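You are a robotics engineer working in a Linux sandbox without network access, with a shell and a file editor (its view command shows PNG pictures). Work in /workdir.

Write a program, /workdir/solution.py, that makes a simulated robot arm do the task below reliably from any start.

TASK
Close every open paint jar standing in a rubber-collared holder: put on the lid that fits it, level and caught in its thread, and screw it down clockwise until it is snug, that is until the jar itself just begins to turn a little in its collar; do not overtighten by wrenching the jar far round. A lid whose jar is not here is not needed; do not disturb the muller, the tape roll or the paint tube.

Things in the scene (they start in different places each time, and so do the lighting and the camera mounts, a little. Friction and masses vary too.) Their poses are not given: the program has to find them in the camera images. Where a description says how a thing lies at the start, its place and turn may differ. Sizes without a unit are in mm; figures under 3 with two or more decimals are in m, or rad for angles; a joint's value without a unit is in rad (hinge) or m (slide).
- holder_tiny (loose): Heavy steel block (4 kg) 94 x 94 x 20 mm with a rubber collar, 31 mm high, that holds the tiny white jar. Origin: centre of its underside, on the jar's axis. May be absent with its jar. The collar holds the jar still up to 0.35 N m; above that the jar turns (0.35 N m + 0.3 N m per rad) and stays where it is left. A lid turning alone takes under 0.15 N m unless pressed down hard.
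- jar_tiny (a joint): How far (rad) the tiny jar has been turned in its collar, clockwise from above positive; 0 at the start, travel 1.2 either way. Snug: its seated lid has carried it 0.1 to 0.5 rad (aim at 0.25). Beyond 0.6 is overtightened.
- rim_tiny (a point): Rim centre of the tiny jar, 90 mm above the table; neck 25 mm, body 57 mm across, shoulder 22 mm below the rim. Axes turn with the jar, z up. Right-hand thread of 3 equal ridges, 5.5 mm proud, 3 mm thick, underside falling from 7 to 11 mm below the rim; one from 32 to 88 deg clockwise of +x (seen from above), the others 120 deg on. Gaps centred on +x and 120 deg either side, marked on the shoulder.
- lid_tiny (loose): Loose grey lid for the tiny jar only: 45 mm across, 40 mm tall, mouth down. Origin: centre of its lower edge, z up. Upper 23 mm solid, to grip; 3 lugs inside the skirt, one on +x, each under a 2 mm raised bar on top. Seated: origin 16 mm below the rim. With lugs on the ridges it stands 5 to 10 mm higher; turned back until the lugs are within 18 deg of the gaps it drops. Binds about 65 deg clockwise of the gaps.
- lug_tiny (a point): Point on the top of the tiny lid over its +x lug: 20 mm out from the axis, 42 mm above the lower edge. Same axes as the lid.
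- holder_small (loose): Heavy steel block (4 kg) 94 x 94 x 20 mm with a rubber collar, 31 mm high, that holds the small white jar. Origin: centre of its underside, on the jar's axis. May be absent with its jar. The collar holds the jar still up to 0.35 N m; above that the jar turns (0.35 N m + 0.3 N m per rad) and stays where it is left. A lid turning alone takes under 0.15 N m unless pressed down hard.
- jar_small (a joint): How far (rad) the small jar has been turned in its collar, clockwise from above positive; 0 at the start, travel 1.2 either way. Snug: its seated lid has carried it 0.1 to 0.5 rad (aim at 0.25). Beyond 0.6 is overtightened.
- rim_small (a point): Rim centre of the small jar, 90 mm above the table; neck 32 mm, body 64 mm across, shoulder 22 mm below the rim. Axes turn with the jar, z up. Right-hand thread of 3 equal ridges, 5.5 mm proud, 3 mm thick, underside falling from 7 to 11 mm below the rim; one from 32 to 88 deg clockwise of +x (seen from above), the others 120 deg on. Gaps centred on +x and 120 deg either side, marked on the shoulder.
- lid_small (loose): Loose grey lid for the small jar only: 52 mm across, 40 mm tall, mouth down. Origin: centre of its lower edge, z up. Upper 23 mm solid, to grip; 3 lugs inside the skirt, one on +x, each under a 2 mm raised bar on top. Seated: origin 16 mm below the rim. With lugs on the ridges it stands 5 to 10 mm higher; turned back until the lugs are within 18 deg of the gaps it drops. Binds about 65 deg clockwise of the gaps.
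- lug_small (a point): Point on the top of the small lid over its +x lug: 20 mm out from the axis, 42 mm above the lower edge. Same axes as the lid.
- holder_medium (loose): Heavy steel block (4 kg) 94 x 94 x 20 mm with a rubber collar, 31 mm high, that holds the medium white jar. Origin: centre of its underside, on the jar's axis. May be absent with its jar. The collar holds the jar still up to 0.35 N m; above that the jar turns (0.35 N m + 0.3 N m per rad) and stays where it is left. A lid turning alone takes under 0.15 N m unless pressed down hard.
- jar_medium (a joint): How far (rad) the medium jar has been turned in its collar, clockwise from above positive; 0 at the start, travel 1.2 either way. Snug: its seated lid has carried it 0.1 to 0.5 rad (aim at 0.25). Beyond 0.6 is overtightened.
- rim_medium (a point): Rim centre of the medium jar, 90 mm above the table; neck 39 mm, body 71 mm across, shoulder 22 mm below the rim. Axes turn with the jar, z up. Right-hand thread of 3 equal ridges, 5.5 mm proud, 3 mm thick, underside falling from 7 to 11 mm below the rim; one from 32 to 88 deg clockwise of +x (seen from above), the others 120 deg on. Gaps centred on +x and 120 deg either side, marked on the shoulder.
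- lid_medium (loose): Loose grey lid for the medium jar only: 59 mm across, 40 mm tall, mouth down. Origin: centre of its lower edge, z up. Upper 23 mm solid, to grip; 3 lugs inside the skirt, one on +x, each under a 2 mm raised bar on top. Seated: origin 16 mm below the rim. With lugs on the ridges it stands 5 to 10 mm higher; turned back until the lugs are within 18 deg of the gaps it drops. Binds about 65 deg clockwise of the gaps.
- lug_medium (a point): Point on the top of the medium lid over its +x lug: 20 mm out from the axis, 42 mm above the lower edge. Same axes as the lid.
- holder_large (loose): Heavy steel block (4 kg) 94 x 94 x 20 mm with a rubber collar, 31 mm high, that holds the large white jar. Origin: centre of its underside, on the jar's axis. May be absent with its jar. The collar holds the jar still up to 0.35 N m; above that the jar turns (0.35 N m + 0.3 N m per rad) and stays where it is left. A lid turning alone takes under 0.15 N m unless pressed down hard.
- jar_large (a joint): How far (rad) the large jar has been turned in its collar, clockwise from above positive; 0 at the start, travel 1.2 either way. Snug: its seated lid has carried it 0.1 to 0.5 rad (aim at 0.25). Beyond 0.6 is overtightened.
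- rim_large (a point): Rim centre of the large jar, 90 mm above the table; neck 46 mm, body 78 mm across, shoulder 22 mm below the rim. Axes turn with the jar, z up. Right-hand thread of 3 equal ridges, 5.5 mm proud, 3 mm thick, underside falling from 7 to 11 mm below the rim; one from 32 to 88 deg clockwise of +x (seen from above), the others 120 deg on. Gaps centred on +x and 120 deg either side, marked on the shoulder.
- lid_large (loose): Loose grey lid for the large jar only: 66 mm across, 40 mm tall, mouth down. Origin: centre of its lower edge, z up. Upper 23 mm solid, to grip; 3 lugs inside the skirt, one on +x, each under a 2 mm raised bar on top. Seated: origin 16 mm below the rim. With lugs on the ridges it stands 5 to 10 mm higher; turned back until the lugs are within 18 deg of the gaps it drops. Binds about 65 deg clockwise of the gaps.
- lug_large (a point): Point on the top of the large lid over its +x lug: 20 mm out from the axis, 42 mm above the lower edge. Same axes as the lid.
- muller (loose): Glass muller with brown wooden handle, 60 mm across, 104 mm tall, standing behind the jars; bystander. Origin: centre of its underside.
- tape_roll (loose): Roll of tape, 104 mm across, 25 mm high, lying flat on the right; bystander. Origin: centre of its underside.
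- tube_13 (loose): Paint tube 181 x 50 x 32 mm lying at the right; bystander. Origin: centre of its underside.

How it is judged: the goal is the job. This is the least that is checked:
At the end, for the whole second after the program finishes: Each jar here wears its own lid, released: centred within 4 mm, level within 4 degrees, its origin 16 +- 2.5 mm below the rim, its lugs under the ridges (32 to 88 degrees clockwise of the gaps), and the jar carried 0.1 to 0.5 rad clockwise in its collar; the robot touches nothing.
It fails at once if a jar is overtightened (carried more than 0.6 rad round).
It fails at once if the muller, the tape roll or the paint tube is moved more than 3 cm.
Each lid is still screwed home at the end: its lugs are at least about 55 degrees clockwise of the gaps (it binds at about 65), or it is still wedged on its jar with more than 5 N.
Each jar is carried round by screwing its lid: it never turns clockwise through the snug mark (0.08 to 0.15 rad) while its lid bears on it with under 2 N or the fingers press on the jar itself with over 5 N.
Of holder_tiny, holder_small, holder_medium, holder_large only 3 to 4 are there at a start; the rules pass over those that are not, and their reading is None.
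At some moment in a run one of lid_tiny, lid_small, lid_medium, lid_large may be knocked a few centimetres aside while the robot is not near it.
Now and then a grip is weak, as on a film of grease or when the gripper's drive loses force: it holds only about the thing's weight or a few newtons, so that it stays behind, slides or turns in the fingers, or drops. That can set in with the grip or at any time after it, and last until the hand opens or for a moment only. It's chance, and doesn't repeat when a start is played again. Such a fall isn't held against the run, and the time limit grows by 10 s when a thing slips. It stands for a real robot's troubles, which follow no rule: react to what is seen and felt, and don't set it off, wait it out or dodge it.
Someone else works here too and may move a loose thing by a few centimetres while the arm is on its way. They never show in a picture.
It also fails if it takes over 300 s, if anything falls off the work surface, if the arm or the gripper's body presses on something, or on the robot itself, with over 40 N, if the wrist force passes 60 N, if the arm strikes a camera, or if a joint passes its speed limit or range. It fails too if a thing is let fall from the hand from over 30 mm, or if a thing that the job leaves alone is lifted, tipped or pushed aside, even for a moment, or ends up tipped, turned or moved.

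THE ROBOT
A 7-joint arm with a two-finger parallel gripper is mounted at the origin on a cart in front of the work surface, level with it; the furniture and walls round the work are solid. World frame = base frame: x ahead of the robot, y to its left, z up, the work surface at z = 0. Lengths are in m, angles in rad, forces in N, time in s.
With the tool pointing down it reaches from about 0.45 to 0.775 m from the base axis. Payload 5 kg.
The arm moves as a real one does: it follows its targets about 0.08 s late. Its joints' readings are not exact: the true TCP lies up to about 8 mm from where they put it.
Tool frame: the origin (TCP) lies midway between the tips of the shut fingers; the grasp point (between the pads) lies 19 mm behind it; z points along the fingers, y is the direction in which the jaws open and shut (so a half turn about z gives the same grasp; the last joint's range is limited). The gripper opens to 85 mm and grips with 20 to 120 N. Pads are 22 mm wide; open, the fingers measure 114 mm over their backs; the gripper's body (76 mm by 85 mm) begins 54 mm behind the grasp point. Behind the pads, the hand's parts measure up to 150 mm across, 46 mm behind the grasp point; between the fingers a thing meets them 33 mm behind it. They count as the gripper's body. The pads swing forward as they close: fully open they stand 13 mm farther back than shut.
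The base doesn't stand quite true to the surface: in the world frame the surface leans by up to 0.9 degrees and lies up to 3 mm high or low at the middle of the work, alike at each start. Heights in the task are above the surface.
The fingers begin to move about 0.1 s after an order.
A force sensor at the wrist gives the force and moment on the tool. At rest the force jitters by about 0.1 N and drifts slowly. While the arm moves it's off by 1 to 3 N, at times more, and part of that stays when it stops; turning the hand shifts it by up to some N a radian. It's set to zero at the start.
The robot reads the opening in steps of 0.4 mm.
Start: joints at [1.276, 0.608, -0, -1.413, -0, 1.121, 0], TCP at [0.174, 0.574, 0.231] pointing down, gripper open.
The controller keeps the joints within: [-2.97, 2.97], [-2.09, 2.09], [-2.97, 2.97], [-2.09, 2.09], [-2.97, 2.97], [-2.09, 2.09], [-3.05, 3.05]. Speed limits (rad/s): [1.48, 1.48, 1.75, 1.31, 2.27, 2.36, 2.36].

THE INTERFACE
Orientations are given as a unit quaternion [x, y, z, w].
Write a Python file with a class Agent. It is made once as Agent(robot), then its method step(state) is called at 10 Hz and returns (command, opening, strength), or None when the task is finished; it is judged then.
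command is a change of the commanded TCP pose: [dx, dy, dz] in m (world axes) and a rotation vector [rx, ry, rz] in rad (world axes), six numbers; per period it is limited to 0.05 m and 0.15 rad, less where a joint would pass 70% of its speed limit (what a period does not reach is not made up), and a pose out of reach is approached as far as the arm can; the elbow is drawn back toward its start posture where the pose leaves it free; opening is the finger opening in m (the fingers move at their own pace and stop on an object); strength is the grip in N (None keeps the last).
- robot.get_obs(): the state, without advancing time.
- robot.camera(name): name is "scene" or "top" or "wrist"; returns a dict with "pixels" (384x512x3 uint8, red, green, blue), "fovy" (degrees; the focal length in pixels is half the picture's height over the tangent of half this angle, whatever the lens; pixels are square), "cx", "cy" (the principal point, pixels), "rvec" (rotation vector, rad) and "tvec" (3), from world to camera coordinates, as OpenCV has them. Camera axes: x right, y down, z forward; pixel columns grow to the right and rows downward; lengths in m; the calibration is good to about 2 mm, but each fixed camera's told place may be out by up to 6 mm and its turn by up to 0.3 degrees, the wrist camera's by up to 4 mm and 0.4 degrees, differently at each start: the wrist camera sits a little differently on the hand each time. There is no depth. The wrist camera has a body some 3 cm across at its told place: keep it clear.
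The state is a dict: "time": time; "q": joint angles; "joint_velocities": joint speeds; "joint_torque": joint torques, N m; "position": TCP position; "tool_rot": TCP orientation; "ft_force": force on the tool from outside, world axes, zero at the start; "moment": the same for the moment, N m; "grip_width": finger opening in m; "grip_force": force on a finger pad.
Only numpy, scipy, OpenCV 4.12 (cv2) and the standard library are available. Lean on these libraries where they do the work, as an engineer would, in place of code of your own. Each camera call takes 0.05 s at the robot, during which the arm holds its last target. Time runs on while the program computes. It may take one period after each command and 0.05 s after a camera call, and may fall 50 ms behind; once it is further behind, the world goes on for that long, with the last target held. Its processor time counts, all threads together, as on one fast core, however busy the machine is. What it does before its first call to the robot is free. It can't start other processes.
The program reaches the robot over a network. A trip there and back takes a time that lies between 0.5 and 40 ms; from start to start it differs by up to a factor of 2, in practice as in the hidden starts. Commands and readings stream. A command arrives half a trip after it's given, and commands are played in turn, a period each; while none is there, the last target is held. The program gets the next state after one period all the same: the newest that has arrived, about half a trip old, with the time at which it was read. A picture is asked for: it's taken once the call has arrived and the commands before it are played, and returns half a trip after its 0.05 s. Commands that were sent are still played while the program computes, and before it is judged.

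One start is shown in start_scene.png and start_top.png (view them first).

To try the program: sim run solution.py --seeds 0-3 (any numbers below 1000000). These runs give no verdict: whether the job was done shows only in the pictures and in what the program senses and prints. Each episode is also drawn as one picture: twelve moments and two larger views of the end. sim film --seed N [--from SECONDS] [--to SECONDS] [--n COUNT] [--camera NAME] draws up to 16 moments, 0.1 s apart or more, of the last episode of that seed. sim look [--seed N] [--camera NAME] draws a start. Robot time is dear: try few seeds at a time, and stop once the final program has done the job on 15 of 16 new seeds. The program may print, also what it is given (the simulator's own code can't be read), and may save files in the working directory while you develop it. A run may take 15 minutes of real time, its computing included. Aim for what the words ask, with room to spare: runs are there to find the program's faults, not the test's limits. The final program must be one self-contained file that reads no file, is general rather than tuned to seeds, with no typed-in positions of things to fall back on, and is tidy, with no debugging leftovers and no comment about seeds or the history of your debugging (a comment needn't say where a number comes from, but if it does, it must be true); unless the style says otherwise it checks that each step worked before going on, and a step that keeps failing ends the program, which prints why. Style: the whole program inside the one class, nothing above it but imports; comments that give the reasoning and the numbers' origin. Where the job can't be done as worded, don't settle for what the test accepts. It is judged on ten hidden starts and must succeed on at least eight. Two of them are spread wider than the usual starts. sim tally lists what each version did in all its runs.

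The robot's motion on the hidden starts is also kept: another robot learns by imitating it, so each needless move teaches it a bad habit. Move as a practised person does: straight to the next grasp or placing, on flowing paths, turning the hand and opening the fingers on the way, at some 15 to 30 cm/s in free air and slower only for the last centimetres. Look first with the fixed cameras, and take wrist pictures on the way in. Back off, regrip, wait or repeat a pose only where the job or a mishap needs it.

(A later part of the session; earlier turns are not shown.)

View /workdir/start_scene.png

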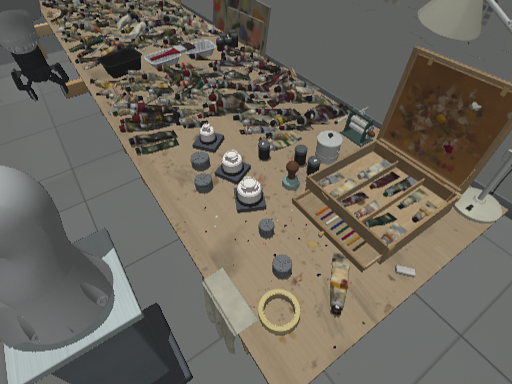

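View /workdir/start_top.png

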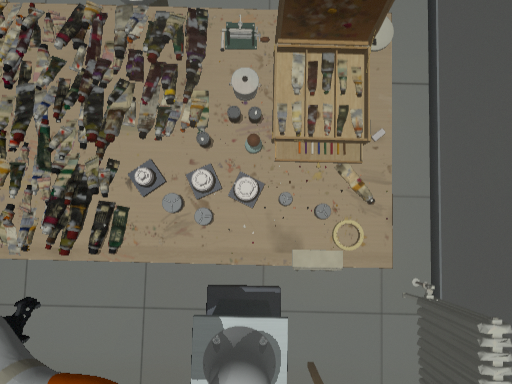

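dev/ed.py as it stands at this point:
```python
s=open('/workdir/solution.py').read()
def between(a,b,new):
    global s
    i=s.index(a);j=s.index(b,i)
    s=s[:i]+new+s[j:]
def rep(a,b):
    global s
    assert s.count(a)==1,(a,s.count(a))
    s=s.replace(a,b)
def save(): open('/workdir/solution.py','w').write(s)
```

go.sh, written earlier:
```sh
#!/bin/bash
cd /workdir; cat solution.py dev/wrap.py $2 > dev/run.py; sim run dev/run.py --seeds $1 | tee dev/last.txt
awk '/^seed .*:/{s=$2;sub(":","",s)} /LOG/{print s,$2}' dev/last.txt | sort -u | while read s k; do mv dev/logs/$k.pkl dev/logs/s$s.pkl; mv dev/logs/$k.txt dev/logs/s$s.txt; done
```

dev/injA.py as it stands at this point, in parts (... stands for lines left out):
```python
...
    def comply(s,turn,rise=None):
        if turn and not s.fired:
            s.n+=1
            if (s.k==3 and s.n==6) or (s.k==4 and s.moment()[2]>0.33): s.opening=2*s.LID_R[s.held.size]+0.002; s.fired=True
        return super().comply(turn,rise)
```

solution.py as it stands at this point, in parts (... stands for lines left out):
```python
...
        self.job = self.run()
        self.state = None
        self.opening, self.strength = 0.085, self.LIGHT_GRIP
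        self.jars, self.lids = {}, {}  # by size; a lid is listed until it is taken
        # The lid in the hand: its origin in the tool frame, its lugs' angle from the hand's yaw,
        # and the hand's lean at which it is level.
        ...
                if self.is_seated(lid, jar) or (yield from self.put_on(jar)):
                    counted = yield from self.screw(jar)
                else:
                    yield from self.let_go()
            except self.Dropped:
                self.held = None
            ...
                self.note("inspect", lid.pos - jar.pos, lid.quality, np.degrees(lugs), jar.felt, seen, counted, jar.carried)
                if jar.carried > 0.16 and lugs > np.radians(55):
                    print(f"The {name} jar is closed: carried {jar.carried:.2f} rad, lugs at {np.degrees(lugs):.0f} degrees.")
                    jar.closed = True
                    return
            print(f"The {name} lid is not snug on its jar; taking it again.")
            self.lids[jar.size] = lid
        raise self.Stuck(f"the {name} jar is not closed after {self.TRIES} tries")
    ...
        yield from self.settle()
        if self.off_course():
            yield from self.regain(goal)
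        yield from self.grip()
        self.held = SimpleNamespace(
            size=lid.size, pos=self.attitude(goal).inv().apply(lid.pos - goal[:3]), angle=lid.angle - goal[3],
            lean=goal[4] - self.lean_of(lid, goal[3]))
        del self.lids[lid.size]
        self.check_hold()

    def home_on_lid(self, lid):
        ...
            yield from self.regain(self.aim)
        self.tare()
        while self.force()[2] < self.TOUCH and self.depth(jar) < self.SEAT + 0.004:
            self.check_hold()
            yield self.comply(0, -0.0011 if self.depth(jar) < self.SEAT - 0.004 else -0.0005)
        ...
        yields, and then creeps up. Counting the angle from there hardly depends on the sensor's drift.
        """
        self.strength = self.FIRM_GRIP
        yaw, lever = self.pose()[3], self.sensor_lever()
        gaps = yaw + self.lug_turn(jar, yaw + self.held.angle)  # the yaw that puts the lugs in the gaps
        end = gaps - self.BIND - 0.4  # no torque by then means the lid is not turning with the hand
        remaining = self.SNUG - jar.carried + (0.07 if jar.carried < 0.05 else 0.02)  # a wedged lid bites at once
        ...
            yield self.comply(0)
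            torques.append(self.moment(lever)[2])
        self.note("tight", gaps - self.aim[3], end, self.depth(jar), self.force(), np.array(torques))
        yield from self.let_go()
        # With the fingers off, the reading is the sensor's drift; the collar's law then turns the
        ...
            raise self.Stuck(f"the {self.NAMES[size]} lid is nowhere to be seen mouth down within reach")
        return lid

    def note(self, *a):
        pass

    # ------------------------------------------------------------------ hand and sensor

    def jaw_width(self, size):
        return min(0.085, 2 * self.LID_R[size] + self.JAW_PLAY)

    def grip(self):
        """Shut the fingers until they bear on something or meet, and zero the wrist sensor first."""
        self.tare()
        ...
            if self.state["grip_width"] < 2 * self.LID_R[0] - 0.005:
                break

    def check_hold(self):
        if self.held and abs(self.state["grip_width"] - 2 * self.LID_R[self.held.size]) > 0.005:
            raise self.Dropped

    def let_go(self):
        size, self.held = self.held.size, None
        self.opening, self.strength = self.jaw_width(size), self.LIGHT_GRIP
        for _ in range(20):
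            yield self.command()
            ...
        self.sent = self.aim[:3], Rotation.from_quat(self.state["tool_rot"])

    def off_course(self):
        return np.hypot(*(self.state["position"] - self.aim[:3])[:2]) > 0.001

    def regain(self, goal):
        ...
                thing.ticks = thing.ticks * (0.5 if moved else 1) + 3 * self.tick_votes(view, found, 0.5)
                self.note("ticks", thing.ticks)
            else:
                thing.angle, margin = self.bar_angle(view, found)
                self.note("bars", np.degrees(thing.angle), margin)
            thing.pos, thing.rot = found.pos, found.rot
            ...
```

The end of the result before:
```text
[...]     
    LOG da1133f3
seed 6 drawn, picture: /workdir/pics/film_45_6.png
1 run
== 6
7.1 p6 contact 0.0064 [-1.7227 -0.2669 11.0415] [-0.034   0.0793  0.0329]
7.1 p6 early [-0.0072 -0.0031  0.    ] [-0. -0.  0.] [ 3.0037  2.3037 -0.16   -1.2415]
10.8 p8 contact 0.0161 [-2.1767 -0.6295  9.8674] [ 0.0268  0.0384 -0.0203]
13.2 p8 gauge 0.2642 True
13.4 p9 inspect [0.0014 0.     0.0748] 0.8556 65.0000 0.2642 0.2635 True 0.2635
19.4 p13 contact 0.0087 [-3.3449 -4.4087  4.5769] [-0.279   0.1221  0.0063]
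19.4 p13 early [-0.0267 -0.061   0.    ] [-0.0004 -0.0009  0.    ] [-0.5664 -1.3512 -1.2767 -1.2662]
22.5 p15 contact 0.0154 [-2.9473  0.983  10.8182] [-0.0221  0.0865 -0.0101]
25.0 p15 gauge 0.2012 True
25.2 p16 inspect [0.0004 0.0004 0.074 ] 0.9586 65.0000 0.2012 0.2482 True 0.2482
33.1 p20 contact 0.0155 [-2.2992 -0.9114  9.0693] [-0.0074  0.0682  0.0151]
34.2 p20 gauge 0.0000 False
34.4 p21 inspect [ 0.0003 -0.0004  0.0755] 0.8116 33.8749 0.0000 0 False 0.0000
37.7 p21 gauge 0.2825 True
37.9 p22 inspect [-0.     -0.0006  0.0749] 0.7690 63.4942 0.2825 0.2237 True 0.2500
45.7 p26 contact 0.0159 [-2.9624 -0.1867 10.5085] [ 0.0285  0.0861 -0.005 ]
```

```bash
cd /workdir/dev; sed -i 's/s.moment()\[2\]/s.moment(s.sensor_lever())[2]/' injA.py; cat > e5.py <<'E'
from ed import *
between("    def grip(self)","    def check_hold",'''    def grip(self, size):
        """Shut the fingers on a lid. A grip that feels weak is taken again before anything is lifted."""
        self.tare()
        for _ in range(self.TRIES):
            self.opening = 0.0
            yield self.command()  # the fingers start a period late
            while self.state["grip_force"] < self.LIGHT_GRIP / 2:
                width = self.state["grip_width"]
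                yield self.command()
                if self.state["grip_width"] < 2 * self.LID_R[size] - 0.005:
                    raise self.Dropped
                if self.state["grip_width"] > width - 0.0005:
                    break
            if self.state["grip_force"] >= self.LIGHT_GRIP / 2:
                return
            yield from self.let_go(size)
        raise self.Stuck("the fingers do not grip")

''')
rep("yield from self.grip()","yield from self.grip(lid.size)")
rep('''    def let_go(self):
        size, self.held = self.held.size, None
        self.opening, self.strength = self.jaw_width(size), self.LIGHT_GRIP''','''    def let_go(self, size):
        self.held, self.opening, self.strength = None, self.jaw_width(size), self.LIGHT_GRIP''')
import ed
ed.s=ed.s.replace("self.let_go()","self.let_go(jar.size)")
rep("        del self.lids[lid.size]\n        self.check_hold()","        self.check_hold()")
rep("self.jars, self.lids = {}, {}  # by size; a lid is listed until it is taken","self.jars, self.lids = {}, {}  # by size; a lid is listed until its jar is closed")
rep("                    jar.closed = True\n","                    jar.closed = True\n                    del self.lids[jar.size]\n")
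rep("self.aim[:3])[:2]) > 0.001","self.aim[:3])[:2]) > 0.0015")
rep("        yaw, lever = self.pose()[3], self.sensor_lever()\n        gaps","        yaw, lever = self.pose()[3], self.sensor_lever()\n        gaps")
save()
E
python3 e5.py; cp ../solution.py src.py; sed -i 's#/workdir/solution.py#/workdir/dev/src.py#g' ed.py; sed -i 's#cat solution.py#cat dev/src.py#' go.sh
cat > strip.py <<'E'
import re
s=open('/workdir/dev/src.py').read()
s=s.replace("    def note(self, *a):\n        pass\n\n","")
s=re.sub(r'^ *self\.note\(.*\n','',s,flags=re.M)
s=s.replace("thing.angle, margin = self.bar_angle(view, found)","thing.angle = self.bar_angle(view, found)[0]")
open('/workdir/solution.py','w').write(s)
E
python3 strip.py; sed -n 1,520p ../solution.py
```

```bash
cd /workdir; sed -n 521,800p solution.py; awk 'length>120{print NR": "length}' solution.py
```

```text
import itertools
from types import SimpleNamespace

import cv2
import numpy as np
from scipy.optimize import linear_sum_assignment
from scipy.spatial.transform import Rotation


class Agent:
    """Screws the matching lid onto every open paint jar.

    The fixed cameras find the jars and lids and tell their sizes. The wrist camera, set true
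    against the finger pads, measures each lid and jar on the way in; the last picture shows the
    held lid and its jar together, so the arm's own error drops out. Seating and tightening go by
    the wrist sensor. The job is a generator that yields one command per period.

    Units are m, rad, N and s. A hand pose is [x, y, z, yaw, lean]: fingers down, the tool's x axis
    turned by yaw, and the hand leaned about the jaw axis. Clockwise is falling yaw.
    """

    class Stuck(Exception):
        """A step keeps failing: the program ends and says why."""

    class Dropped(Exception):
        """The lid has left the fingers."""

    # Sizes from the task, by size index.
    NAMES = ("tiny", "small", "medium", "large")
    LID_R = np.array([45, 52, 59, 66]) / 2000
    BODY_R = np.array([57, 64, 71, 78]) / 2000
    NECK_R = np.array([25, 32, 39, 46]) / 2000
    LID_H, RIM_H, SEAT = 0.040, 0.090, 0.016
    BLOCK_HALF, BLOCK_H, COLLAR_H, SHOULDER_H = 0.047, 0.020, 0.031, 0.068
    PITCH = 2 * np.pi / 3  # lugs and gaps repeat every 120 degrees
    BIND = np.radians(65)
    COLLAR_HOLD, COLLAR_RATE, SNUG = 0.35, 0.3, 0.25

    # Measured in wrist pictures: the collar's wall, the height at which the jar's side ends, that
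    # at which the lid's side ends, and how far out a holder's light tick lies, on the jar's -x.
    COLLAR_WALL, JAR_SIDE_H, LID_SIDE_H, TICK_R = 0.0045, 0.062, 0.0384, 0.0455

    PERIOD = 0.1
    FAST, NEAR, TURN_RATE = 0.28, 0.13, 1.3  # free air, last centimetres, hand turn
    JOINT_RATES = 0.62 * np.array([1.48, 1.48, 1.31, 2.36, 2.36])  # joints 1 2 4 6 7; clipped at 70 %
    SMOOTHING = np.array([1, 2, 2, 1]) / 6  # rounds corners, starts and stops over 0.4 s
    CLEAR_H = 0.134  # a closed jar, the tallest thing in the work area, stands 116 mm
    TIP_H = 0.014  # fingertips above the lid's lower edge: the pads then span its solid part
    JAW_PLAY = 0.018  # opening beyond a lid's diameter
    LIGHT_GRIP = 20  # for carrying and seating, when soft fingers cushion the touch
    FIRM_GRIP = 60  # at friction 0.5 this turns the tiny lid with 1.3 N m, three times the need
    TOUCH, PRESS = 2.5, 4.0  # clear of the sensor's error; enough to hold a lid seated
    STIFFNESS = 18e3  # N/m, measured pressing a lightly gripped lid onto a jar
    SENSOR_BACK = 0.175  # the wrist sensor is taken to sit at the flange, this far behind the TCP
    TRIES = 6

    UP = np.array([0.0, 0.0, 1.0])
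    # Sorts of edge: grey thing against the wooden table, brighter inside, darker inside, any.
    OUTLINE, BRIGHT, DARK, ANY = range(4)
    # The overhead map covers the arm's reach on the table, at about one camera pixel a cell.
    CELL = 0.003
    MAP_X, MAP_Y = np.arange(0.30, 0.86, CELL), np.arange(-0.60, 0.60, CELL)

    def __init__(self, robot):
        self.robot = robot
        self.job = self.run()
        self.state = None
        self.opening, self.strength = 0.085, self.LIGHT_GRIP
        self.jars, self.lids = {}, {}  # by size; a lid is listed until its jar is closed
        # The lid in the hand: its origin in the tool frame, its lugs' angle from the hand's yaw,
        # and the hand's lean at which it is level.
        self.held = None

    def step(self, state):
        self.state = state
        try:
            return next(self.job, None)
        except self.Stuck as reason:
            print(f"Stopped: {reason}")
            return None

    # ------------------------------------------------------------------ the job

    def run(self):
        self.take_up_pose()
        self.home = self.aim
        self.survey()
        self.calibrate_wrist()
        for size in self.best_order():
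            yield from self.close_jar(self.jars[size])
        yield from self.settle()
        print(f"Closed {len(self.jars)} jars.")

    def best_order(self):
        """The order of jars with the shortest way through the air."""
        def length(order):
            stops = [self.aim[:3]] + [things[size].pos for size in order for things in (self.lids, self.jars)]
            return np.linalg.norm(np.diff(stops, axis=0), axis=1).sum()
        return min(itertools.permutations(self.jars), key=length)

    def close_jar(self, jar):
        """One round does it, unless the lid slips: then it is looked for, and taken up where it is."""
        name, lid = self.NAMES[jar.size], self.lids[jar.size]
        for _ in range(self.TRIES):
            counted = False
            try:
                yield from self.pick(lid)
                if self.is_seated(lid, jar) or (yield from self.put_on(jar)):
                    counted = yield from self.screw(jar)
                else:
                    yield from self.let_go(jar.size)
            except self.Dropped:
                self.held = None
            lid = yield from self.check_lid(jar)
            if self.is_seated(lid, jar):
                # Three gauges of the jar's turn, each good to about 0.05 rad: the peak torque, the
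                # bars' angle past where a lid binds, and the hand's own turn if nothing slipped.
                seen = max(0, self.lug_turn(jar, lid.angle) + jar.carried - self.BIND)
                jar.carried = np.median([jar.felt, seen] + [self.SNUG] * counted)
                lugs = self.lug_turn(jar, lid.angle)
                if jar.carried > 0.16 and lugs > np.radians(55):
                    print(f"The {name} jar is closed: carried {jar.carried:.2f} rad, lugs at {np.degrees(lugs):.0f} degrees.")
                    jar.closed = True
                    del self.lids[jar.size]
                    return
            print(f"The {name} lid is not snug on its jar; taking it again.")
            self.lids[jar.size] = lid
        raise self.Stuck(f"the {name} jar is not closed after {self.TRIES} tries")

    def is_seated(self, lid, jar):
        """A lid on the ridges stands at least 5 mm higher than a seated one."""
        offset = lid.pos - jar.pos
        return np.hypot(*offset[:2]) < 0.004 and abs(offset[2] - self.RIM_H + self.SEAT) < 0.003 and self.tilt(lid) < 0.07

    def lug_turn(self, jar, lug_angle):
        """How far clockwise of the gaps the lugs are. A seated lid's cannot be more than 18 degrees
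        short of them, nor much past 65, so the count starts at -25 degrees."""
        least = np.radians(-25)
        return least + (self.gap_angle(jar) - lug_angle - least) % self.PITCH

    def pick(self, lid):
        self.opening = self.jaw_width(lid.size)
        if lid.kind == "lid":
            yield from self.home_on_lid(lid)
            goal = self.grasp_pose(lid, keep_yaw=True)
        else:  # on its jar, and just measured from close by
            goal = self.grasp_pose(lid)
            yield from self.travel(self.at(goal, self.CLEAR_H + 0.015), 0)
        yield from self.glide(goal, self.NEAR)
        yield from self.settle()
        if self.off_course():
            yield from self.regain(goal)
        yield from self.grip(lid.size)
        self.held = SimpleNamespace(
            size=lid.size, pos=self.attitude(goal).inv().apply(lid.pos - goal[:3]), angle=lid.angle - goal[3],
            lean=goal[4] - self.lean_of(lid, goal[3]))
        self.check_hold()

    def home_on_lid(self, lid):
        """Come down to just over a lying lid, correcting by two pictures on the way."""
        for attempt in range(self.TRIES):
            goal = self.grasp_pose(lid, keep_yaw=attempt > 0)
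            yield from self.travel(self.raised(goal, 0.125), 0)
            # The first correction is made well above the lids; the second must fit the jaws' play.
            for height, allowed in ((0.086, 0.06), (0.05, 0.006)):
                yield from self.sink(self.raised(goal, height), self.NEAR)
                view = self.look()
                if not self.locate(view, lid):
                    vars(lid).update(vars((yield from self.find_lid(lid.size, lid.pos))))
                    break
                if height > 0.05:
                    self.locate_neighbours(view, lid)
                goal = self.grasp_pose(lid, keep_yaw=True)
                if np.hypot(*(goal - self.aim)[:2]) > allowed or abs(goal[3] - self.aim[3]) > 0.2:
                    break
            else:
                return
        raise self.Stuck(f"the {self.NAMES[lid.size]} lid cannot be fixed in the wrist camera")

    def put_on(self, jar):
        """Carry the held lid to its jar and lower it until it is seated. False if it slid in the
        fingers instead, or will not go down."""
        yield from self.travel(self.over_jar(jar, self.CLEAR_H - self.RIM_H), self.hang())
        jar.nudge = np.zeros(3)
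        for _ in range(self.TRIES):
            yield from self.home_on_jar(jar)
            force, moment = yield from self.lower(jar)
            depth = self.depth(jar)
            if force[2] < self.TOUCH:
                return False
            if depth > self.SEAT - 0.0033:  # on the ridges it stops at least 5 mm short
                return True
            # Stopped early. Below the rim, the lugs may be on the ridges: trust this turn of the
            # holder less. Otherwise the side that touched stands too far in: shift toward it.
            turn = jar.ticks.argmax()
            if depth > 0.0045:
                jar.ticks[turn] -= 1.0
            touch = np.cross(self.UP, moment)
            jar.nudge = (jar.nudge + 0.001 * touch / np.linalg.norm(touch)) * (jar.ticks.argmax() == turn)
            yield from self.glide(self.raised(self.aim, depth + 0.028), self.NEAR)
        yield from self.home_on_jar(jar)
        yield from self.lower(jar)
        return False

    def home_on_jar(self, jar):
        """Come down to the rim, measuring lid and jar together twice on the way."""
        for _ in range(self.TRIES):
            for height, allowed in ((0.028, np.inf), (0.008, 0.003)):
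                yield from self.sink(self.over_jar(jar, height), self.NEAR / 2)
                if not self.measure_both(jar):
                    # The lid or the fingers hide the jar: step back, so that it lies under the camera.
                    above = self.over_jar(jar, 0.07)
                    yield from self.glide(above - np.r_[0.07 * self.ring(above[3]), 0, 0], self.FAST, [above])
                    yield from self.settle()
                    self.measure_both(jar)
                    break
                goal = self.over_jar(jar, 0.002)
                if np.hypot(*(goal - self.aim)[:2]) > allowed or abs(goal - self.aim)[3:].max() > 50 * allowed:
                    break
            else:
                yield from self.glide(goal, self.NEAR / 4)
                return
        raise self.Stuck(f"the {self.NAMES[jar.size]} jar cannot be fixed in the wrist camera")

    def measure_both(self, jar):
        view = self.look()
        self.measure_held(view)
        return self.locate(view, jar)

    def lower(self, jar):
        """Sink until something is felt; returns force and moment then. The arm runs on for two
        periods, so 1.1 mm a period keeps a surprise under 40 N, and 0.5 mm lands on the rim gently."""
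        yield from self.wait(2)
        if self.off_course():
            yield from self.regain(self.aim)
        self.tare()
        while self.force()[2] < self.TOUCH and self.depth(jar) < self.SEAT + 0.004:
            self.check_hold()
            yield self.comply(0, -0.0011 if self.depth(jar) < self.SEAT - 0.004 else -0.0005)
        first = self.force(), self.moment(self.sensor_lever())
        yield self.comply(0, max(0, first[0][2] - self.PRESS) / self.STIFFNESS + 0.0003)
        return max(first, (self.force(), self.moment(self.sensor_lever())), key=lambda felt: felt[0][2])

    def screw(self, jar):
        """Turn the seated lid until it has carried the jar round to the snug mark, and let go.
        False if it stopped early: the lid turned in the fingers, or jammed.

        The torque climbs steeply as the lid binds, passes 0.25 N m about 0.07 rad before the jar
        yields, and then creeps up. Counting the angle from there hardly depends on the sensor's drift.
        """
        self.strength = self.FIRM_GRIP
        yaw, lever = self.pose()[3], self.sensor_lever()
        gaps = yaw + self.lug_turn(jar, yaw + self.held.angle)  # the yaw that puts the lugs in the gaps
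        end = gaps - self.BIND - 0.4  # no torque by then means the lid is not turning with the hand
        remaining = self.SNUG - jar.carried + (0.07 if jar.carried < 0.05 else 0.02)  # a wedged lid bites at once
        bound, torques = False, [0.0]
        while self.aim[3] > end + 1e-6:
            last_yaw, yaw, lever = yaw, self.pose()[3], self.sensor_lever()
            torque = self.moment(lever)[2]
            threaded = gaps - yaw > np.radians(35)  # the ridges begin at 32 degrees
            if threaded and torque > 0.25 and not bound:
                late = np.clip((torque - 0.25) / max(torque - torques[-1], 1e-6), 0, 1)
                bound, end = True, yaw + late * (last_yaw - yaw) - remaining
            torques.append(torque)
            slipped = self.state["grip_force"] < self.LIGHT_GRIP / 2 or (bound and torque < 0.2)
            too_stiff = torque > self.COLLAR_HOLD + self.COLLAR_RATE * (0.45 if threaded else -0.05)
            if slipped or too_stiff:
                break
            # Brisk while the lid runs free, slower from 50 degrees, where it begins to bind.
            pace = min(0.03 * len(torques), 0.09 if gaps - self.aim[3] < np.radians(50) else 0.05)
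            yield self.comply(-np.clip(self.aim[3] - end, 0, pace))
        complete = bound and self.aim[3] <= end + 1e-6
        for _ in range(2):  # the arm is still catching up
            yield self.comply(0)
            torques.append(self.moment(lever)[2])
        yield from self.let_go(jar.size)
        # With the fingers off, the reading is the sensor's drift; the collar's law then turns the
        # peak torque into the jar's angle.
        peak = np.convolve(torques, [0.5, 0.5], "valid").max() - self.moment(lever)[2]
        jar.felt = max(jar.felt, (peak - self.COLLAR_HOLD) / self.COLLAR_RATE)
        return bool(complete)

    def check_lid(self, jar):
        """Rise from the lid that has been let go or lost, and see where it is."""
        place = self.state["position"]
        self.opening = self.jaw_width(jar.size)
        yield from self.glide(self.at(self.aim, max(self.aim[2], self.CLEAR_H)), self.FAST)
        if np.hypot(*(place - jar.pos)[:2]) < 0.01:
            lid = self.lid_on_jar(self.look(), jar)
            if lid and self.is_seated(lid, jar):
                return lid
        return (yield from self.find_lid(jar.size, place))

    def find_lid(self, size, place):
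        """Find a lid near place, on its jar or on the table, or else anywhere by the fixed cameras."""
        # A fallen lid needs a moment to come to rest, and the camera a wider view.
        yield from self.travel(np.r_[place[:2], self.CLEAR_H + 0.02, self.aim[3], 0], 0)
        yield from self.settle()
        view, jar = self.look(), self.jars[size]
        lid = self.lid_near(view, size, place)
        if not lid and np.hypot(*(place - jar.pos)[:2]) < 0.05:
            lid = self.lid_on_jar(view, jar)
        if lid:
            return lid
        yield from self.travel(self.home, 0)
        yield from self.settle()
        top, side = self.fixed_views()
        lid = self.sort_by_size(top, side, "lid", self.lid_spots(top)).get(size)
        if lid:
            yield from self.travel(self.raised(self.grasp_pose(lid), self.CLEAR_H), 0)
            yield from self.settle()
            lid = self.lid_near(self.look(), size, lid.pos)
        if not lid:
            raise self.Stuck(f"the {self.NAMES[size]} lid is nowhere to be seen mouth down within reach")
        return lid

    # ------------------------------------------------------------------ hand and sensor

    def jaw_width(self, size):
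        return min(0.085, 2 * self.LID_R[size] + self.JAW_PLAY)

    def grip(self, size):
        """Shut the fingers on a lid. A grip that feels weak is taken again before anything is lifted."""
        self.tare()
        for _ in range(self.TRIES):
            self.opening = 0.0
            yield self.command()  # the fingers start a period late
            while self.state["grip_force"] < self.LIGHT_GRIP / 2:
                width = self.state["grip_width"]
                yield self.command()
                if self.state["grip_width"] < 2 * self.LID_R[size] - 0.005:
                    raise self.Dropped
                if self.state["grip_width"] > width - 0.0005:
                    break
            if self.state["grip_force"] >= self.LIGHT_GRIP / 2:
                return
            yield from self.let_go(size)
        raise self.Stuck("the fingers do not grip")

    def check_hold(self):
        if self.held and abs(self.state["grip_width"] - 2 * self.LID_R[self.held.size]) > 0.005:
            raise self.Dropped

    def let_go(self, size):
        self.held, self.opening, self.strength = None, self.jaw_width(size), self.LIGHT_GRIP
        for _ in range(20):
            yield self.command()
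            if self.state["grip_width"] > 2 * self.LID_R[size] + 0.005:
                return
        raise self.Stuck("the fingers do not open")

    def tare(self):
        self.zero = np.r_[self.state["ft_force"], self.state["moment"]]

    def force(self):
        return self.state["ft_force"] - self.zero[:3]

    def sensor_lever(self):
        """From the held lid's origin to the wrist sensor."""
        return Rotation.from_quat(self.state["tool_rot"]).apply([0, 0, -self.SENSOR_BACK] - self.held.pos)

    def moment(self, lever):
        """The moment about the point from which lever leads to the sensor."""
        return self.state["moment"] - self.zero[3:] + np.cross(lever, self.force())

    def hang(self):
        """How far the held lid reaches below the TCP."""
        return max(0, self.held.pos[2])

    def depth(self, jar):
        """How far the held lid's lower edge is below the jar's rim."""
        origin = self.state["position"] + Rotation.from_quat(self.state["tool_rot"]).apply(self.held.pos)
        return jar.pos[2] + self.RIM_H - origin[2]

    def comply(self, turn, rise=None):
        """One period of turning about the lid's axis, giving way sideways and keeping the press.
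        The gains stay stable at the 75 N/mm of a firmly gripped lid; the dead band is the
        sensor's drift as the hand turns."""
        force = self.force()
        sideways = force[:2] * max(0, 1 - 2.5 / (np.hypot(*force[:2]) + 1e-9))
        give = np.r_[2e-5 * sideways, 7e-6 * (force[2] - self.PRESS) if rise is None else rise]
        turned = self.aim + [0, 0, 0, turn, 0]
        swing = self.attitude(self.aim).apply(self.held.pos) - self.attitude(turned).apply(self.held.pos)
        change = np.r_[give + swing, turn, 0]
        # Unsmoothed: a delay here would only raise the forces.
        self.aim, self.recent = self.aim + change, self.recent + change
        return self.command()

    # ------------------------------------------------------------------ motion

    @staticmethod
    def spin(angle):
        return Rotation.from_euler("z", angle).as_matrix()

    @staticmethod
    def wrap(angle, period=2 * np.pi):
        return (angle + period / 2) % period - period / 2

    @staticmethod
    def attitude(pose):
        return Rotation.from_euler("ZYX", [pose[3], pose[4], np.pi])

    def as_pose(self, position, rot):
        yaw = np.arctan2(rot[1, 0], rot[0, 0])
        outward = np.arctan2(position[1], position[0])
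        return np.r_[position, outward + self.wrap(yaw - outward), -np.arcsin(rot[2, 0])]

    def pose(self):
        return self.as_pose(self.state["position"], Rotation.from_quat(self.state["tool_rot"]).as_matrix())

    def take_up_pose(self):
        """With the arm at rest, take its reading as the commanded pose."""
        self.aim = self.pose()
        self.recent = np.tile(self.aim, (len(self.SMOOTHING), 1))
        self.sent = self.aim[:3], Rotation.from_quat(self.state["tool_rot"])

    def off_course(self):
        return np.hypot(*(self.state["position"] - self.aim[:3])[:2]) > 0.0015

    def regain(self, goal):
        """What the controller clips is not made up, so start again from where the arm really is."""
        yield from self.wait(3)
        self.take_up_pose()
        yield from self.glide(goal, self.NEAR)
        yield from self.wait(5)
        if self.off_course():
            raise self.Stuck(f"the arm cannot reach {np.round(goal[:3], 3)}")

    @staticmethod
    def at(pose, z):
        return np.r_[pose[:2], z, pose[3:]]

    @staticmethod
    def raised(pose, height):
        return pose + [0, 0, height, 0, 0]

    def command(self):
        self.recent = np.vstack([self.recent[1:], self.aim])
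        pose = self.SMOOTHING @ self.recent
        (position, attitude), self.sent = self.sent, (pose[:3], self.attitude(pose))
        return np.r_[pose[:3] - position, (self.sent[1] * attitude.inv()).as_rotvec()], self.opening, self.strength

    def wait(self, periods):
        for _ in range(periods):
            yield self.command()

    def settle(self):
        yield from self.wait(len(self.SMOOTHING) - 1)

    @staticmethod
    def joint_angles(poses):
        """Joints 1, 2, 4, 6 and 7 with the elbow upright. The links (0.36, 0.42, 0.40 and 0.30 m
        from wrist to TCP) are a KUKA iiwa 14's; they reproduce the start pose in the task."""
        yaw, lean = poses[:, 3], poses[:, 4]
        wrist = poses[:, :3] + 0.30 * np.c_[np.sin(lean) * np.cos(yaw), np.sin(lean) * np.sin(yaw), np.cos(lean)]
        out, up = np.hypot(wrist[:, 0], wrist[:, 1]), wrist[:, 2] - 0.36
        elbow = np.arccos(np.clip((out ** 2 + up ** 2 - 0.42 ** 2 - 0.40 ** 2) / (2 * 0.42 * 0.40), -1, 1))
        shoulder = np.arctan2(out, up) - np.arctan2(0.40 * np.sin(elbow), 0.42 + 0.40 * np.cos(elbow))
        base = np.arctan2(wrist[:, 1], wrist[:, 0])
        return np.c_[base, shoulder, elbow, shoulder + elbow, base - yaw]

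    def glide(self, goal, speed, via=()):
        """Move the aim along straight legs, slowly enough that no command is clipped. It does
        not stop at the end: the smoothing carries it on into the next move."""
        corners = [self.aim, *via, goal]
        path = np.vstack([self.aim] + [np.linspace(a, b, 13)[1:] for a, b in zip(corners, corners[1:])])
        legs = np.diff(path, axis=0)
        needs = np.c_[np.linalg.norm(legs[:, :3], axis=1) / speed, abs(legs[:, 3:]) / self.TURN_RATE,
                      abs(np.diff(self.joint_angles(path), axis=0)) / self.JOINT_RATES]
        times = np.r_[0, np.cumsum(needs.max(1) + 1e-9)]
        for time in np.linspace(0, times[-1], int(np.ceil(times[-1] / self.PERIOD - 0.05)) + 1)[1:]:
            self.aim = np.array([np.interp(time, times, column) for column in path.T])
            yield self.command()
            self.check_hold()
        self.aim = np.array(goal)

    def sink(self, goal, speed):
        """Line up first, then go straight down: a picture taken moving sideways is smeared."""
        yield from self.glide(self.at(goal, max(goal[2], self.aim[2] - speed * self.PERIOD)), 1.5 * self.NEAR)
        yield from self.glide(goal, speed)

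    def travel(self, goal, hang):
        """Go straight to goal in plan, turning all along and sloping up or down where there is
        room, at full height beside the jars and beside whatever stands among or behind them.
        hang is how far the load reaches below the TCP."""
        start = self.aim
        lift = self.at(start, max(start[2], self.LID_H + 0.025 + hang))
        line = np.linspace(lift, goal, 41)
        jars = np.array([jar.pos[:2] for jar in self.jars.values()])
        near = np.linalg.norm(line[:, None, :2] - jars, axis=2).min(1) < 0.115  # a jar, half the hand, 25 mm
        near |= (self.clutter_gap(line[None, :, :3])[0] < 0.08) & (line[:, 0] > jars[:, 0].min() - 0.08)
        via = [lift]
        if near.any():
            via += [self.at(pose, max(pose[2], self.CLEAR_H + hang)) for pose in line[near][[0, -1]]]
        way = np.cumsum(np.linalg.norm(np.diff([lift, *via, goal], axis=0)[:, :3], axis=1)) + 1e-9
        for corner, share in zip(via[1:], way[1:] / way[-1]):
            corner[3:] = start[3:] + share * (goal[3:] - start[3:])
        yield from self.glide(goal, self.FAST, via)

    # ------------------------------------------------------------------ where to put the hand

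    @staticmethod
    def tips_back(width):
        """The pads swing on an arc, 13 mm back when fully open."""
        return 0.013 * (width / 0.085) ** 2

    @staticmethod
    def tilt(thing):
        return np.arccos(np.clip(thing.rot[2, 2], -1, 1))

    def lean_of(self, lid, yaw):
        """The lid's tilt about the jaw axis of a hand at this yaw; under 3 degrees is noise."""
        return np.arctan2(self.ring(yaw) @ lid.rot[:, 2], lid.rot[2, 2]) * (self.tilt(lid) > 0.05)

    def grasp_pose(self, lid, keep_yaw=False):
        """Round the lid, with the least turn of the hand that keeps it clear of the neighbours."""
        outward = np.arctan2(lid.pos[1], lid.pos[0])
        yaws = np.r_[self.aim[3], outward + np.radians(np.arange(-120, 121, 5))]
        cost = (yaws - self.aim[3]) ** 2 + (0 if keep_yaw else 0.5) * (yaws - outward) ** 2
        jaw = self.ring(yaws + np.pi / 2)
```

```text
        if lid.kind == "lid":
            fingers, knuckles = (lid.pos + jaw[:, None] * [[-1], [1]] * (self.opening / 2 + out) for out in (0.006, 0.016))
            gaps = [np.maximum(self.clutter_gap(fingers) - 0.014, 0.002)]  # capped: it may be a stain or a cloth
            for other in self.lids.values():
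                if other.size != lid.size:
                    gaps.append(np.linalg.norm((fingers - other.pos)[..., :2], axis=-1) - self.LID_R[other.size] - 0.014)
            for jar in self.jars.values():
                beyond = np.maximum(abs((fingers - jar.pos) @ jar.rot)[..., :2] - self.BLOCK_HALF, 0)
                gaps.append(np.linalg.norm(beyond, axis=-1) - 0.014)
                gaps.append(np.linalg.norm((knuckles - jar.pos)[..., :2], axis=-1) - self.BODY_R[jar.size] - 0.022)
            cost += (np.maximum(0, (0.006 if keep_yaw else 0.016) - np.array(gaps)) ** 2).sum((0, 2)) / 0.006 ** 2
        else:
            cost += 20 * np.maximum(0, outward - yaws - 0.9)  # joint 7 needs room to screw
        if self.tilt(lid) > 0.05:
            # The hand leans only about the jaw axis, and best so that the camera goes up.
            cost += 300 * (jaw @ lid.rot[:, 2]) ** 2 + 5 * self.ring(yaws) @ lid.rot[:, 2]
        # The elbow's limit keeps the wrist 0.41 m from the base axis: lean outward for a nearer lid.
        short = max(0, 0.418 - np.hypot(*lid.pos[:2]))
        cost += 300 * short * (yaws - outward) ** 2
        yaw = yaws[cost.argmin()]
        lean = self.lean_of(lid, yaw) + short / 0.30 / max(np.cos(yaw - outward), 0.5)
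        return np.r_[lid.pos + lid.rot[:, 2] * (self.TIP_H - self.tips_back(2 * self.LID_R[lid.size])), yaw, lean]

    def over_jar(self, jar, height):
        """The held lid level on the jar's axis, its edge height above the rim, lugs over the gaps."""
        nearest = self.aim[3] + self.wrap(self.gap_angle(jar) - self.held.angle - self.aim[3], self.PITCH)
        yaws = nearest + self.PITCH * np.arange(-2, 3)
        # Joint 7 ends at 3.05 rad, and screwing may add up to 1.9.
        joint = np.arctan2(jar.pos[1], jar.pos[0]) - yaws
        yaw = yaws[np.argmin(abs(yaws - self.aim[3]) + 20 * np.maximum(0, abs(joint + 0.7) - 1.6))]
        pose = np.r_[jar.pos + jar.rot[:, 2] * self.RIM_H + jar.nudge + self.UP * height, yaw, self.held.lean]
        pose[:3] -= self.attitude(pose).apply(self.held.pos)
        return pose

    # ------------------------------------------------------------------ first look

    def fixed_views(self):
        return [self.unpack(self.robot.camera(name), 0.7) for name in ("top", "scene")]

    def survey(self):
        top, side = self.fixed_views()
        self.jars = self.sort_by_size(top, side, "jar", self.jar_spots(top))
        if not self.jars:
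            raise self.Stuck("no open jar is to be seen")
        for jar in self.jars.values():
            jar.closed, jar.carried, jar.felt, jar.nudge = False, 0.0, 0.0, np.zeros(3)
            # A fixed camera shows the tick a pixel or two wide, about 0.2 lighter than the block.
            jar.ticks = self.tick_votes(top, jar, 0.2) + self.tick_votes(side, jar.from_side, 0.2)
        self.lids = self.sort_by_size(top, side, "lid", self.lid_spots(top))
        for size in self.jars.keys() - self.lids.keys():
            raise self.Stuck(f"the {self.NAMES[size]} jar's lid is not to be seen")
        self.map_clutter(top)

    def table_map(self, view, height):
        """The picture redrawn on a level plane: world points, lightness, warmth."""
        grid = np.stack(np.meshgrid(self.MAP_X, self.MAP_Y, [height], indexing="ij"), -1)[:, :, 0]
        return grid, *self.tones(self.sample(view.rgb, self.project(view, grid)))

    def peaks(self, score, grid, count, floor):
        """The best local maxima about within the arm's reach, as (score, place)."""
        reach = np.hypot(grid[..., 0], grid[..., 1])
        top = (score == cv2.dilate(score, np.ones((15, 15)))) & (score > floor) & (reach > 0.36) & (reach < 0.82)
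        return sorted(zip(score[top], grid[top] * [1, 1, 0]), key=lambda peak: -peak[0])[:count]

    def jar_spots(self, view):
        """White discs in a dark surround."""
        grid, light, warm = self.table_map(view, self.JAR_SIDE_H)
        distance = np.hypot(*np.mgrid[-17:18, -17:18]) * self.CELL
        disc, surround = distance < 0.028, abs(distance - 0.045) < 0.005
        score = (cv2.filter2D(light - 2 * abs(warm), -1, disc / disc.sum())
                 - cv2.filter2D(light + 2 * warm, -1, surround / surround.sum()))
        return self.peaks(np.minimum(score, 0.5 + 0.01 * score), grid, 6, 0.1)

    def lid_spots(self, view):
        """Circles of a lid's size that are greyer inside than outside, however slightly."""
        grid, _, warm = self.table_map(view, self.LID_H)
        slopes = np.array(np.gradient(cv2.GaussianBlur(warm, (0, 0), 0.8)))
        slopes /= np.hypot(*slopes) + 0.008
        offsets = np.mgrid[-14:15, -14:15] * self.CELL
        distance = np.hypot(*offsets) + 1e-9
        score = 0
        for radius in self.LID_R:
            band = np.exp(-0.5 * ((distance - radius - 0.001) / 0.002) ** 2)
            votes = [cv2.filter2D(s, -1, o / distance * band / band.sum()) for s, o in zip(slopes, offsets)]
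            score = np.maximum(score, sum(votes))
        for jar in self.jars.values():
            score *= np.linalg.norm((grid - jar.pos)[..., :2], axis=-1) > self.BLOCK_HALF + self.LID_R[0] - 0.005
        return self.peaks(score, grid, 7, 0.5)

    def sort_by_size(self, top, side, kind, spots):
        """Fit every size to every spot in both cameras, and deal each size out at most once."""
        def all_sizes(view, guess, span):
            rough = self.search(view, guess, span)
            return [self.fit(view, self.thing(kind, size, rough.pos, rough.rot), 0.001, 0.001, (2, 1.5))
                    for size in range(4)]

        rows, merit = [], []
        for score, place in spots:
            row = all_sizes(top, self.thing(kind, 1, place), 0.008)
            best = max(row, key=lambda fit: fit.quality)
            if best.quality > 0.45:
                for fit, other in zip(row, all_sizes(side, best, 0.012)):
                    fit.from_side = other
                rows.append(row)
                merit.append([fit.quality + fit.from_side.quality + 2 * score for fit in row])
        # Measured merits: jars from 2.0, lids from 3.1. A bottle's top reaches 2.8, so a true lid
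        # outbids it; the floor leaves room for one that stands among the clutter.
        merit = np.maximum(np.reshape(merit, (-1, 4)) - (1.5 if kind == "jar" else 2.3), 0)
        pairs = zip(*linear_sum_assignment(merit, maximize=True))
        return {int(size): rows[i][size] for i, size in pairs if merit[i, size] > 0}

    def map_clutter(self, view):
        """Distance to whatever else is not the table's colour: tape, tube, muller and the rest."""
        grid, light, warm = self.table_map(view, 0.025)
        light, warm = (tone - np.median(tone[abs(grid[..., 1]) < 0.3]) for tone in (light, warm))
        odd = (abs(warm) > 0.06) | (light > 0.12)  # darker may be only a shadow
        for thing in (*self.jars.values(), *self.lids.values()):
            radius = 0.08 if thing.kind == "jar" else self.LID_R[thing.size] + 0.01
            odd &= np.linalg.norm((grid - thing.pos)[..., :2], axis=-1) > radius
        odd = cv2.morphologyEx(odd.astype(np.uint8), cv2.MORPH_OPEN, np.ones((3, 3)))  # drop paint specks
        self.clutter = cv2.distanceTransform(1 - odd, cv2.DIST_L2, 5) * self.CELL

    def clutter_gap(self, points):
        return self.sample(self.clutter, (points[..., 1::-1] - [self.MAP_Y[0], self.MAP_X[0]]) / self.CELL)

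    # ------------------------------------------------------------------ wrist camera

    def calibrate_wrist(self):
        """Find where the camera really sits on the hand from the edges of the wide-open pads."""
        view = self.unpack(self.robot.camera("wrist"), 1.2)
        tool = Rotation.from_quat(self.state["tool_rot"]).as_matrix()
        view.eye, view.rot = tool.T @ (view.eye - self.state["position"]), tool.T @ view.rot
        self.told_eye, self.told_rot = view.eye, view.rot
        # Ends (mm, tool frame), outward direction and sort of each edge of the pad on +y: the
        # steel's tip and two long sides, the rubber's tip and far side. Width and gap are the
        # task's; the rest was fitted to wrist pictures.
        pad = [((11, 45, -17), (11, 48.5, -17), (1, 0, 0), self.ANY),
               ((11, 44, -22), (11, 44, -49), (0, -1, 0), self.BRIGHT),
               ((11, 49, -32), (11, 49, -49), (0, 1, 0), self.BRIGHT),
               ((-6, 42.5, -13), (7, 42.5, -13), (0, -1, 0), self.DARK),
               ((-10.9, 42.5, -23), (-10.9, 42.5, -46), (0, -1, 0), self.DARK)]
        points, normals, sorts = [], [], []
        for mirror, (first, last, outward, sort) in itertools.product(([1, 1, 1], [1, -1, 1]), pad):
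            line = np.linspace(first, last, 8) * mirror / 1000
            normal = self.normals(view, line, line[-1] - line[0])
            away = self.project(view, line + np.multiply(outward, mirror) / 1000) - self.project(view, line)
            points.append(line)
            normals.append(normal * np.sign((normal * away).sum()))
            sorts += [sort] * 8
        points, normals, sorts = np.vstack(points), np.vstack(normals), np.array(sorts)
        steps = np.arange(-0.007, 0.0071, 0.001)
        shifts = np.stack(np.meshgrid(steps, steps, steps[::2]), -1).reshape(-1, 3)
        view.eye = view.eye - shifts[self.edge_scores(view, points[:, None] + shifts, normals[:, None], sorts).argmax()]
        for reach in (2.5, 2):
            change, quality = self.solve(view, points, normals, sorts, reach, view.eye, np.zeros(6),
                                         np.repeat([0.004, 1e-6], 3))
            view.eye = view.eye - change[:3]
        if quality < 0.5:
            raise self.Stuck("the wrist camera does not show the finger pads")
        self.true_eye = view.eye

    def look(self):
        """A wrist picture, with the hand's pose at that moment and upright cylinders standing
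        for whatever hides part of it."""
        view = self.unpack(self.robot.camera("wrist"), 2.0)
        tool = view.rot @ self.told_rot.T
        tcp = view.eye - tool @ self.told_eye
        view.eye, view.hand = tcp + tool @ self.true_eye, self.as_pose(tcp, tool)
        width = self.state["grip_width"]
        tips = self.tips_back(width)
        parts = [(0, 0.044, 0.070)]
        for side in (-1, 1):
            parts += [(side * (width / 2 + 0.008), 0.015, tips), (side * (width / 2 + 0.014), 0.020, tips + 0.036)]
        for y, radius, back in parts:
            centre = tcp + tool @ [0, y, -back]
            view.screens.append((*centre[:2], radius, centre[2], tcp[2] + 0.12))
        return view

    @staticmethod
    def screened(view, screens):
        return SimpleNamespace(**{**vars(view), "screens": screens})

    def jar_screens(self, but=None):
        return [(*jar.pos[:2], self.BODY_R[jar.size] + 0.002, 0, self.CLEAR_H - 0.018 if jar.closed else self.RIM_H - 0.01)
                for jar in self.jars.values() if jar is not but]

    def lid_screen(self, lid):
        return *lid.pos[:2], self.LID_R[lid.size] + 0.002, lid.pos[2] - 0.002, lid.pos[2] + self.LID_H

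    def locate(self, view, thing):
        """Update a jar or a lying lid from a wrist picture. It may have been moved some centimetres."""
        view = self.screened(view, view.screens + self.jar_screens(but=thing))
        for span in (0.016, 0.06):
            found = self.search(view, self.search(view, thing, span), 0.006)
            found = self.fit(view, found, 0.005, 0.004 if self.tilt(thing) < 0.05 else 0.1)
            # A thing of another size fits only some 25 mm too high or too low.
            if found.quality < 0.48 or found.seen < 40 or abs(found.pos[2] - thing.pos[2]) > 0.013:
                continue
            if thing.kind == "jar":
                moved = np.linalg.norm(found.pos - thing.pos) > 0.025  # and so perhaps turned too
                thing.ticks = thing.ticks * (0.5 if moved else 1) + 3 * self.tick_votes(view, found, 0.5)
            else:
                thing.angle = self.bar_angle(view, found)[0]
            thing.pos, thing.rot = found.pos, found.rot
            return True
        return False

    def locate_neighbours(self, view, lid):
        """The fingers pass close to these, and any of them may have been moved."""
        for other in (*self.lids.values(), *self.jars.values()):
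            if other is not lid and np.hypot(*(other.pos - lid.pos)[:2]) < 0.14 and not getattr(other, "closed", False):
                self.locate(view, other)

    def best_lid(self, view, guesses, span):
        """The best fit from several guesses, first at their own tilt and then free to tip, if it
        shows the three bars."""
        guesses = [self.search(view, guess, span) for guess in guesses]

        def best_fit(sigma_tilt, reaches):
            fits = [self.fit(view, guess, 0.01, sigma_tilt, reaches) for guess in guesses]
            for fit, guess in zip(fits, guesses):  # a lid of another size fits only at a wrong height
                fit.quality *= abs(fit.pos[2] - guess.pos[2]) < 0.013 + 0.03 * self.tilt(fit) and self.tilt(fit) < 0.7
            return max(fits, key=lambda fit: fit.quality * min(fit.seen, 60))

        # The chamfer's edge moves with the light, so even a true fit may match only two edges of three.
        lid = best_fit(0.003, (5, 3, 2))
        if lid.quality < 0.6:
            tilted = best_fit(0.3, (12, 8, 5, 3, 2))
            if tilted.quality > lid.quality + 0.12:
                lid = tilted
        lid.angle, margin = self.bar_angle(view, lid)
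        # In a sharp picture the bars win by 0.45 or more; an open jar's ridges have reached 0.26.
        return lid if lid.quality > 0.45 and margin > 0.3 else None

    def lid_on_jar(self, view, jar):
        """The lid seated, on the ridges or askew on the rim. The jar is measured along with it."""
        level = [self.thing("raised lid", jar.size, jar.pos + self.UP * (self.RIM_H - depth))
                 for depth in (self.SEAT, 0.007, -0.002)]
        askew = [self.thing("raised lid", jar.size, level[1].pos, Rotation.from_rotvec(0.33 * axis).as_matrix())
                 for axis in self.ring(np.arange(8) * np.pi / 4)]
        bare = self.screened(view, [])  # the fingers stand on either side of the lid
        lid = self.best_lid(bare, level[:1], 0.004) or self.best_lid(bare, level + askew, 0.012)
        if lid and np.hypot(*(lid.pos - jar.pos)[:2]) < 0.03:
            self.locate(self.screened(view, view.screens + [self.lid_screen(lid)]), jar)
            return lid
        return None

    def lid_near(self, view, size, place):
        view = self.screened(view, view.screens + self.jar_screens())
        steps = (-0.08, 0, 0.08)
        guesses = [self.thing("lid", size, [place[0] + x, place[1] + y, 0]) for x in steps for y in steps]
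        return self.best_lid(view, guesses, 0.046)

    def measure_held(self, view):
        """Where the lid sits in the fingers, in which it may have slid, turned or tipped. It then
        counts as hiding what is behind it."""
        held, tool = self.held, self.attitude(view.hand)
        tipped = self.attitude(view.hand) * self.attitude(np.r_[view.hand[:4], held.lean]).inv()
        guesses = [self.thing("raised lid", held.size, view.hand[:3] + tool.apply(held.pos + [0, 0, slide]), tipped.as_matrix())
                   for slide in (0, -0.007, 0.007, 0.014, 0.021)]
        bare = self.screened(view, [])
        lid = self.best_lid(bare, guesses[:1], 0.002) or self.best_lid(bare, guesses, 0.006)
        if not lid:
            self.check_hold()
            view.screens.append(self.lid_screen(guesses[0]))
            return
        held.pos, held.angle = tool.inv().apply(lid.pos - view.hand[:3]), lid.angle - view.hand[3]
        if self.tilt(lid) > 0.05:
            held.lean = view.hand[4] - self.lean_of(lid, view.hand[3])
        view.screens.append(self.lid_screen(lid))

    def bar_angle(self, view, lid):
        """The lugs' direction, from the faint lines along both sides of the three 5 mm bars, and
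        by how much it beats every other direction."""
        axis = lid.rot[:, 2]
        out = (self.ring(np.radians(np.arange(0, 360, 2))) @ lid.rot.T)[:, None]
        radii = np.linspace(0.007, self.LID_R[lid.size] - 0.005, 10)[:, None]
        spokes = lid.pos + axis * (self.LID_H + 0.001) + out * radii
        offsets = np.outer([-1, 1], np.linspace(0.0014, 0.0038, 5)).reshape(-1, 1)
        points = spokes[:, :, None] + np.cross(axis, out)[:, :, None] * offsets
122: 126
133: 122
522: 123
526: 121
704: 123
779: 128
934: 126
950: 123
977: 122
982: 121
995: 144
```

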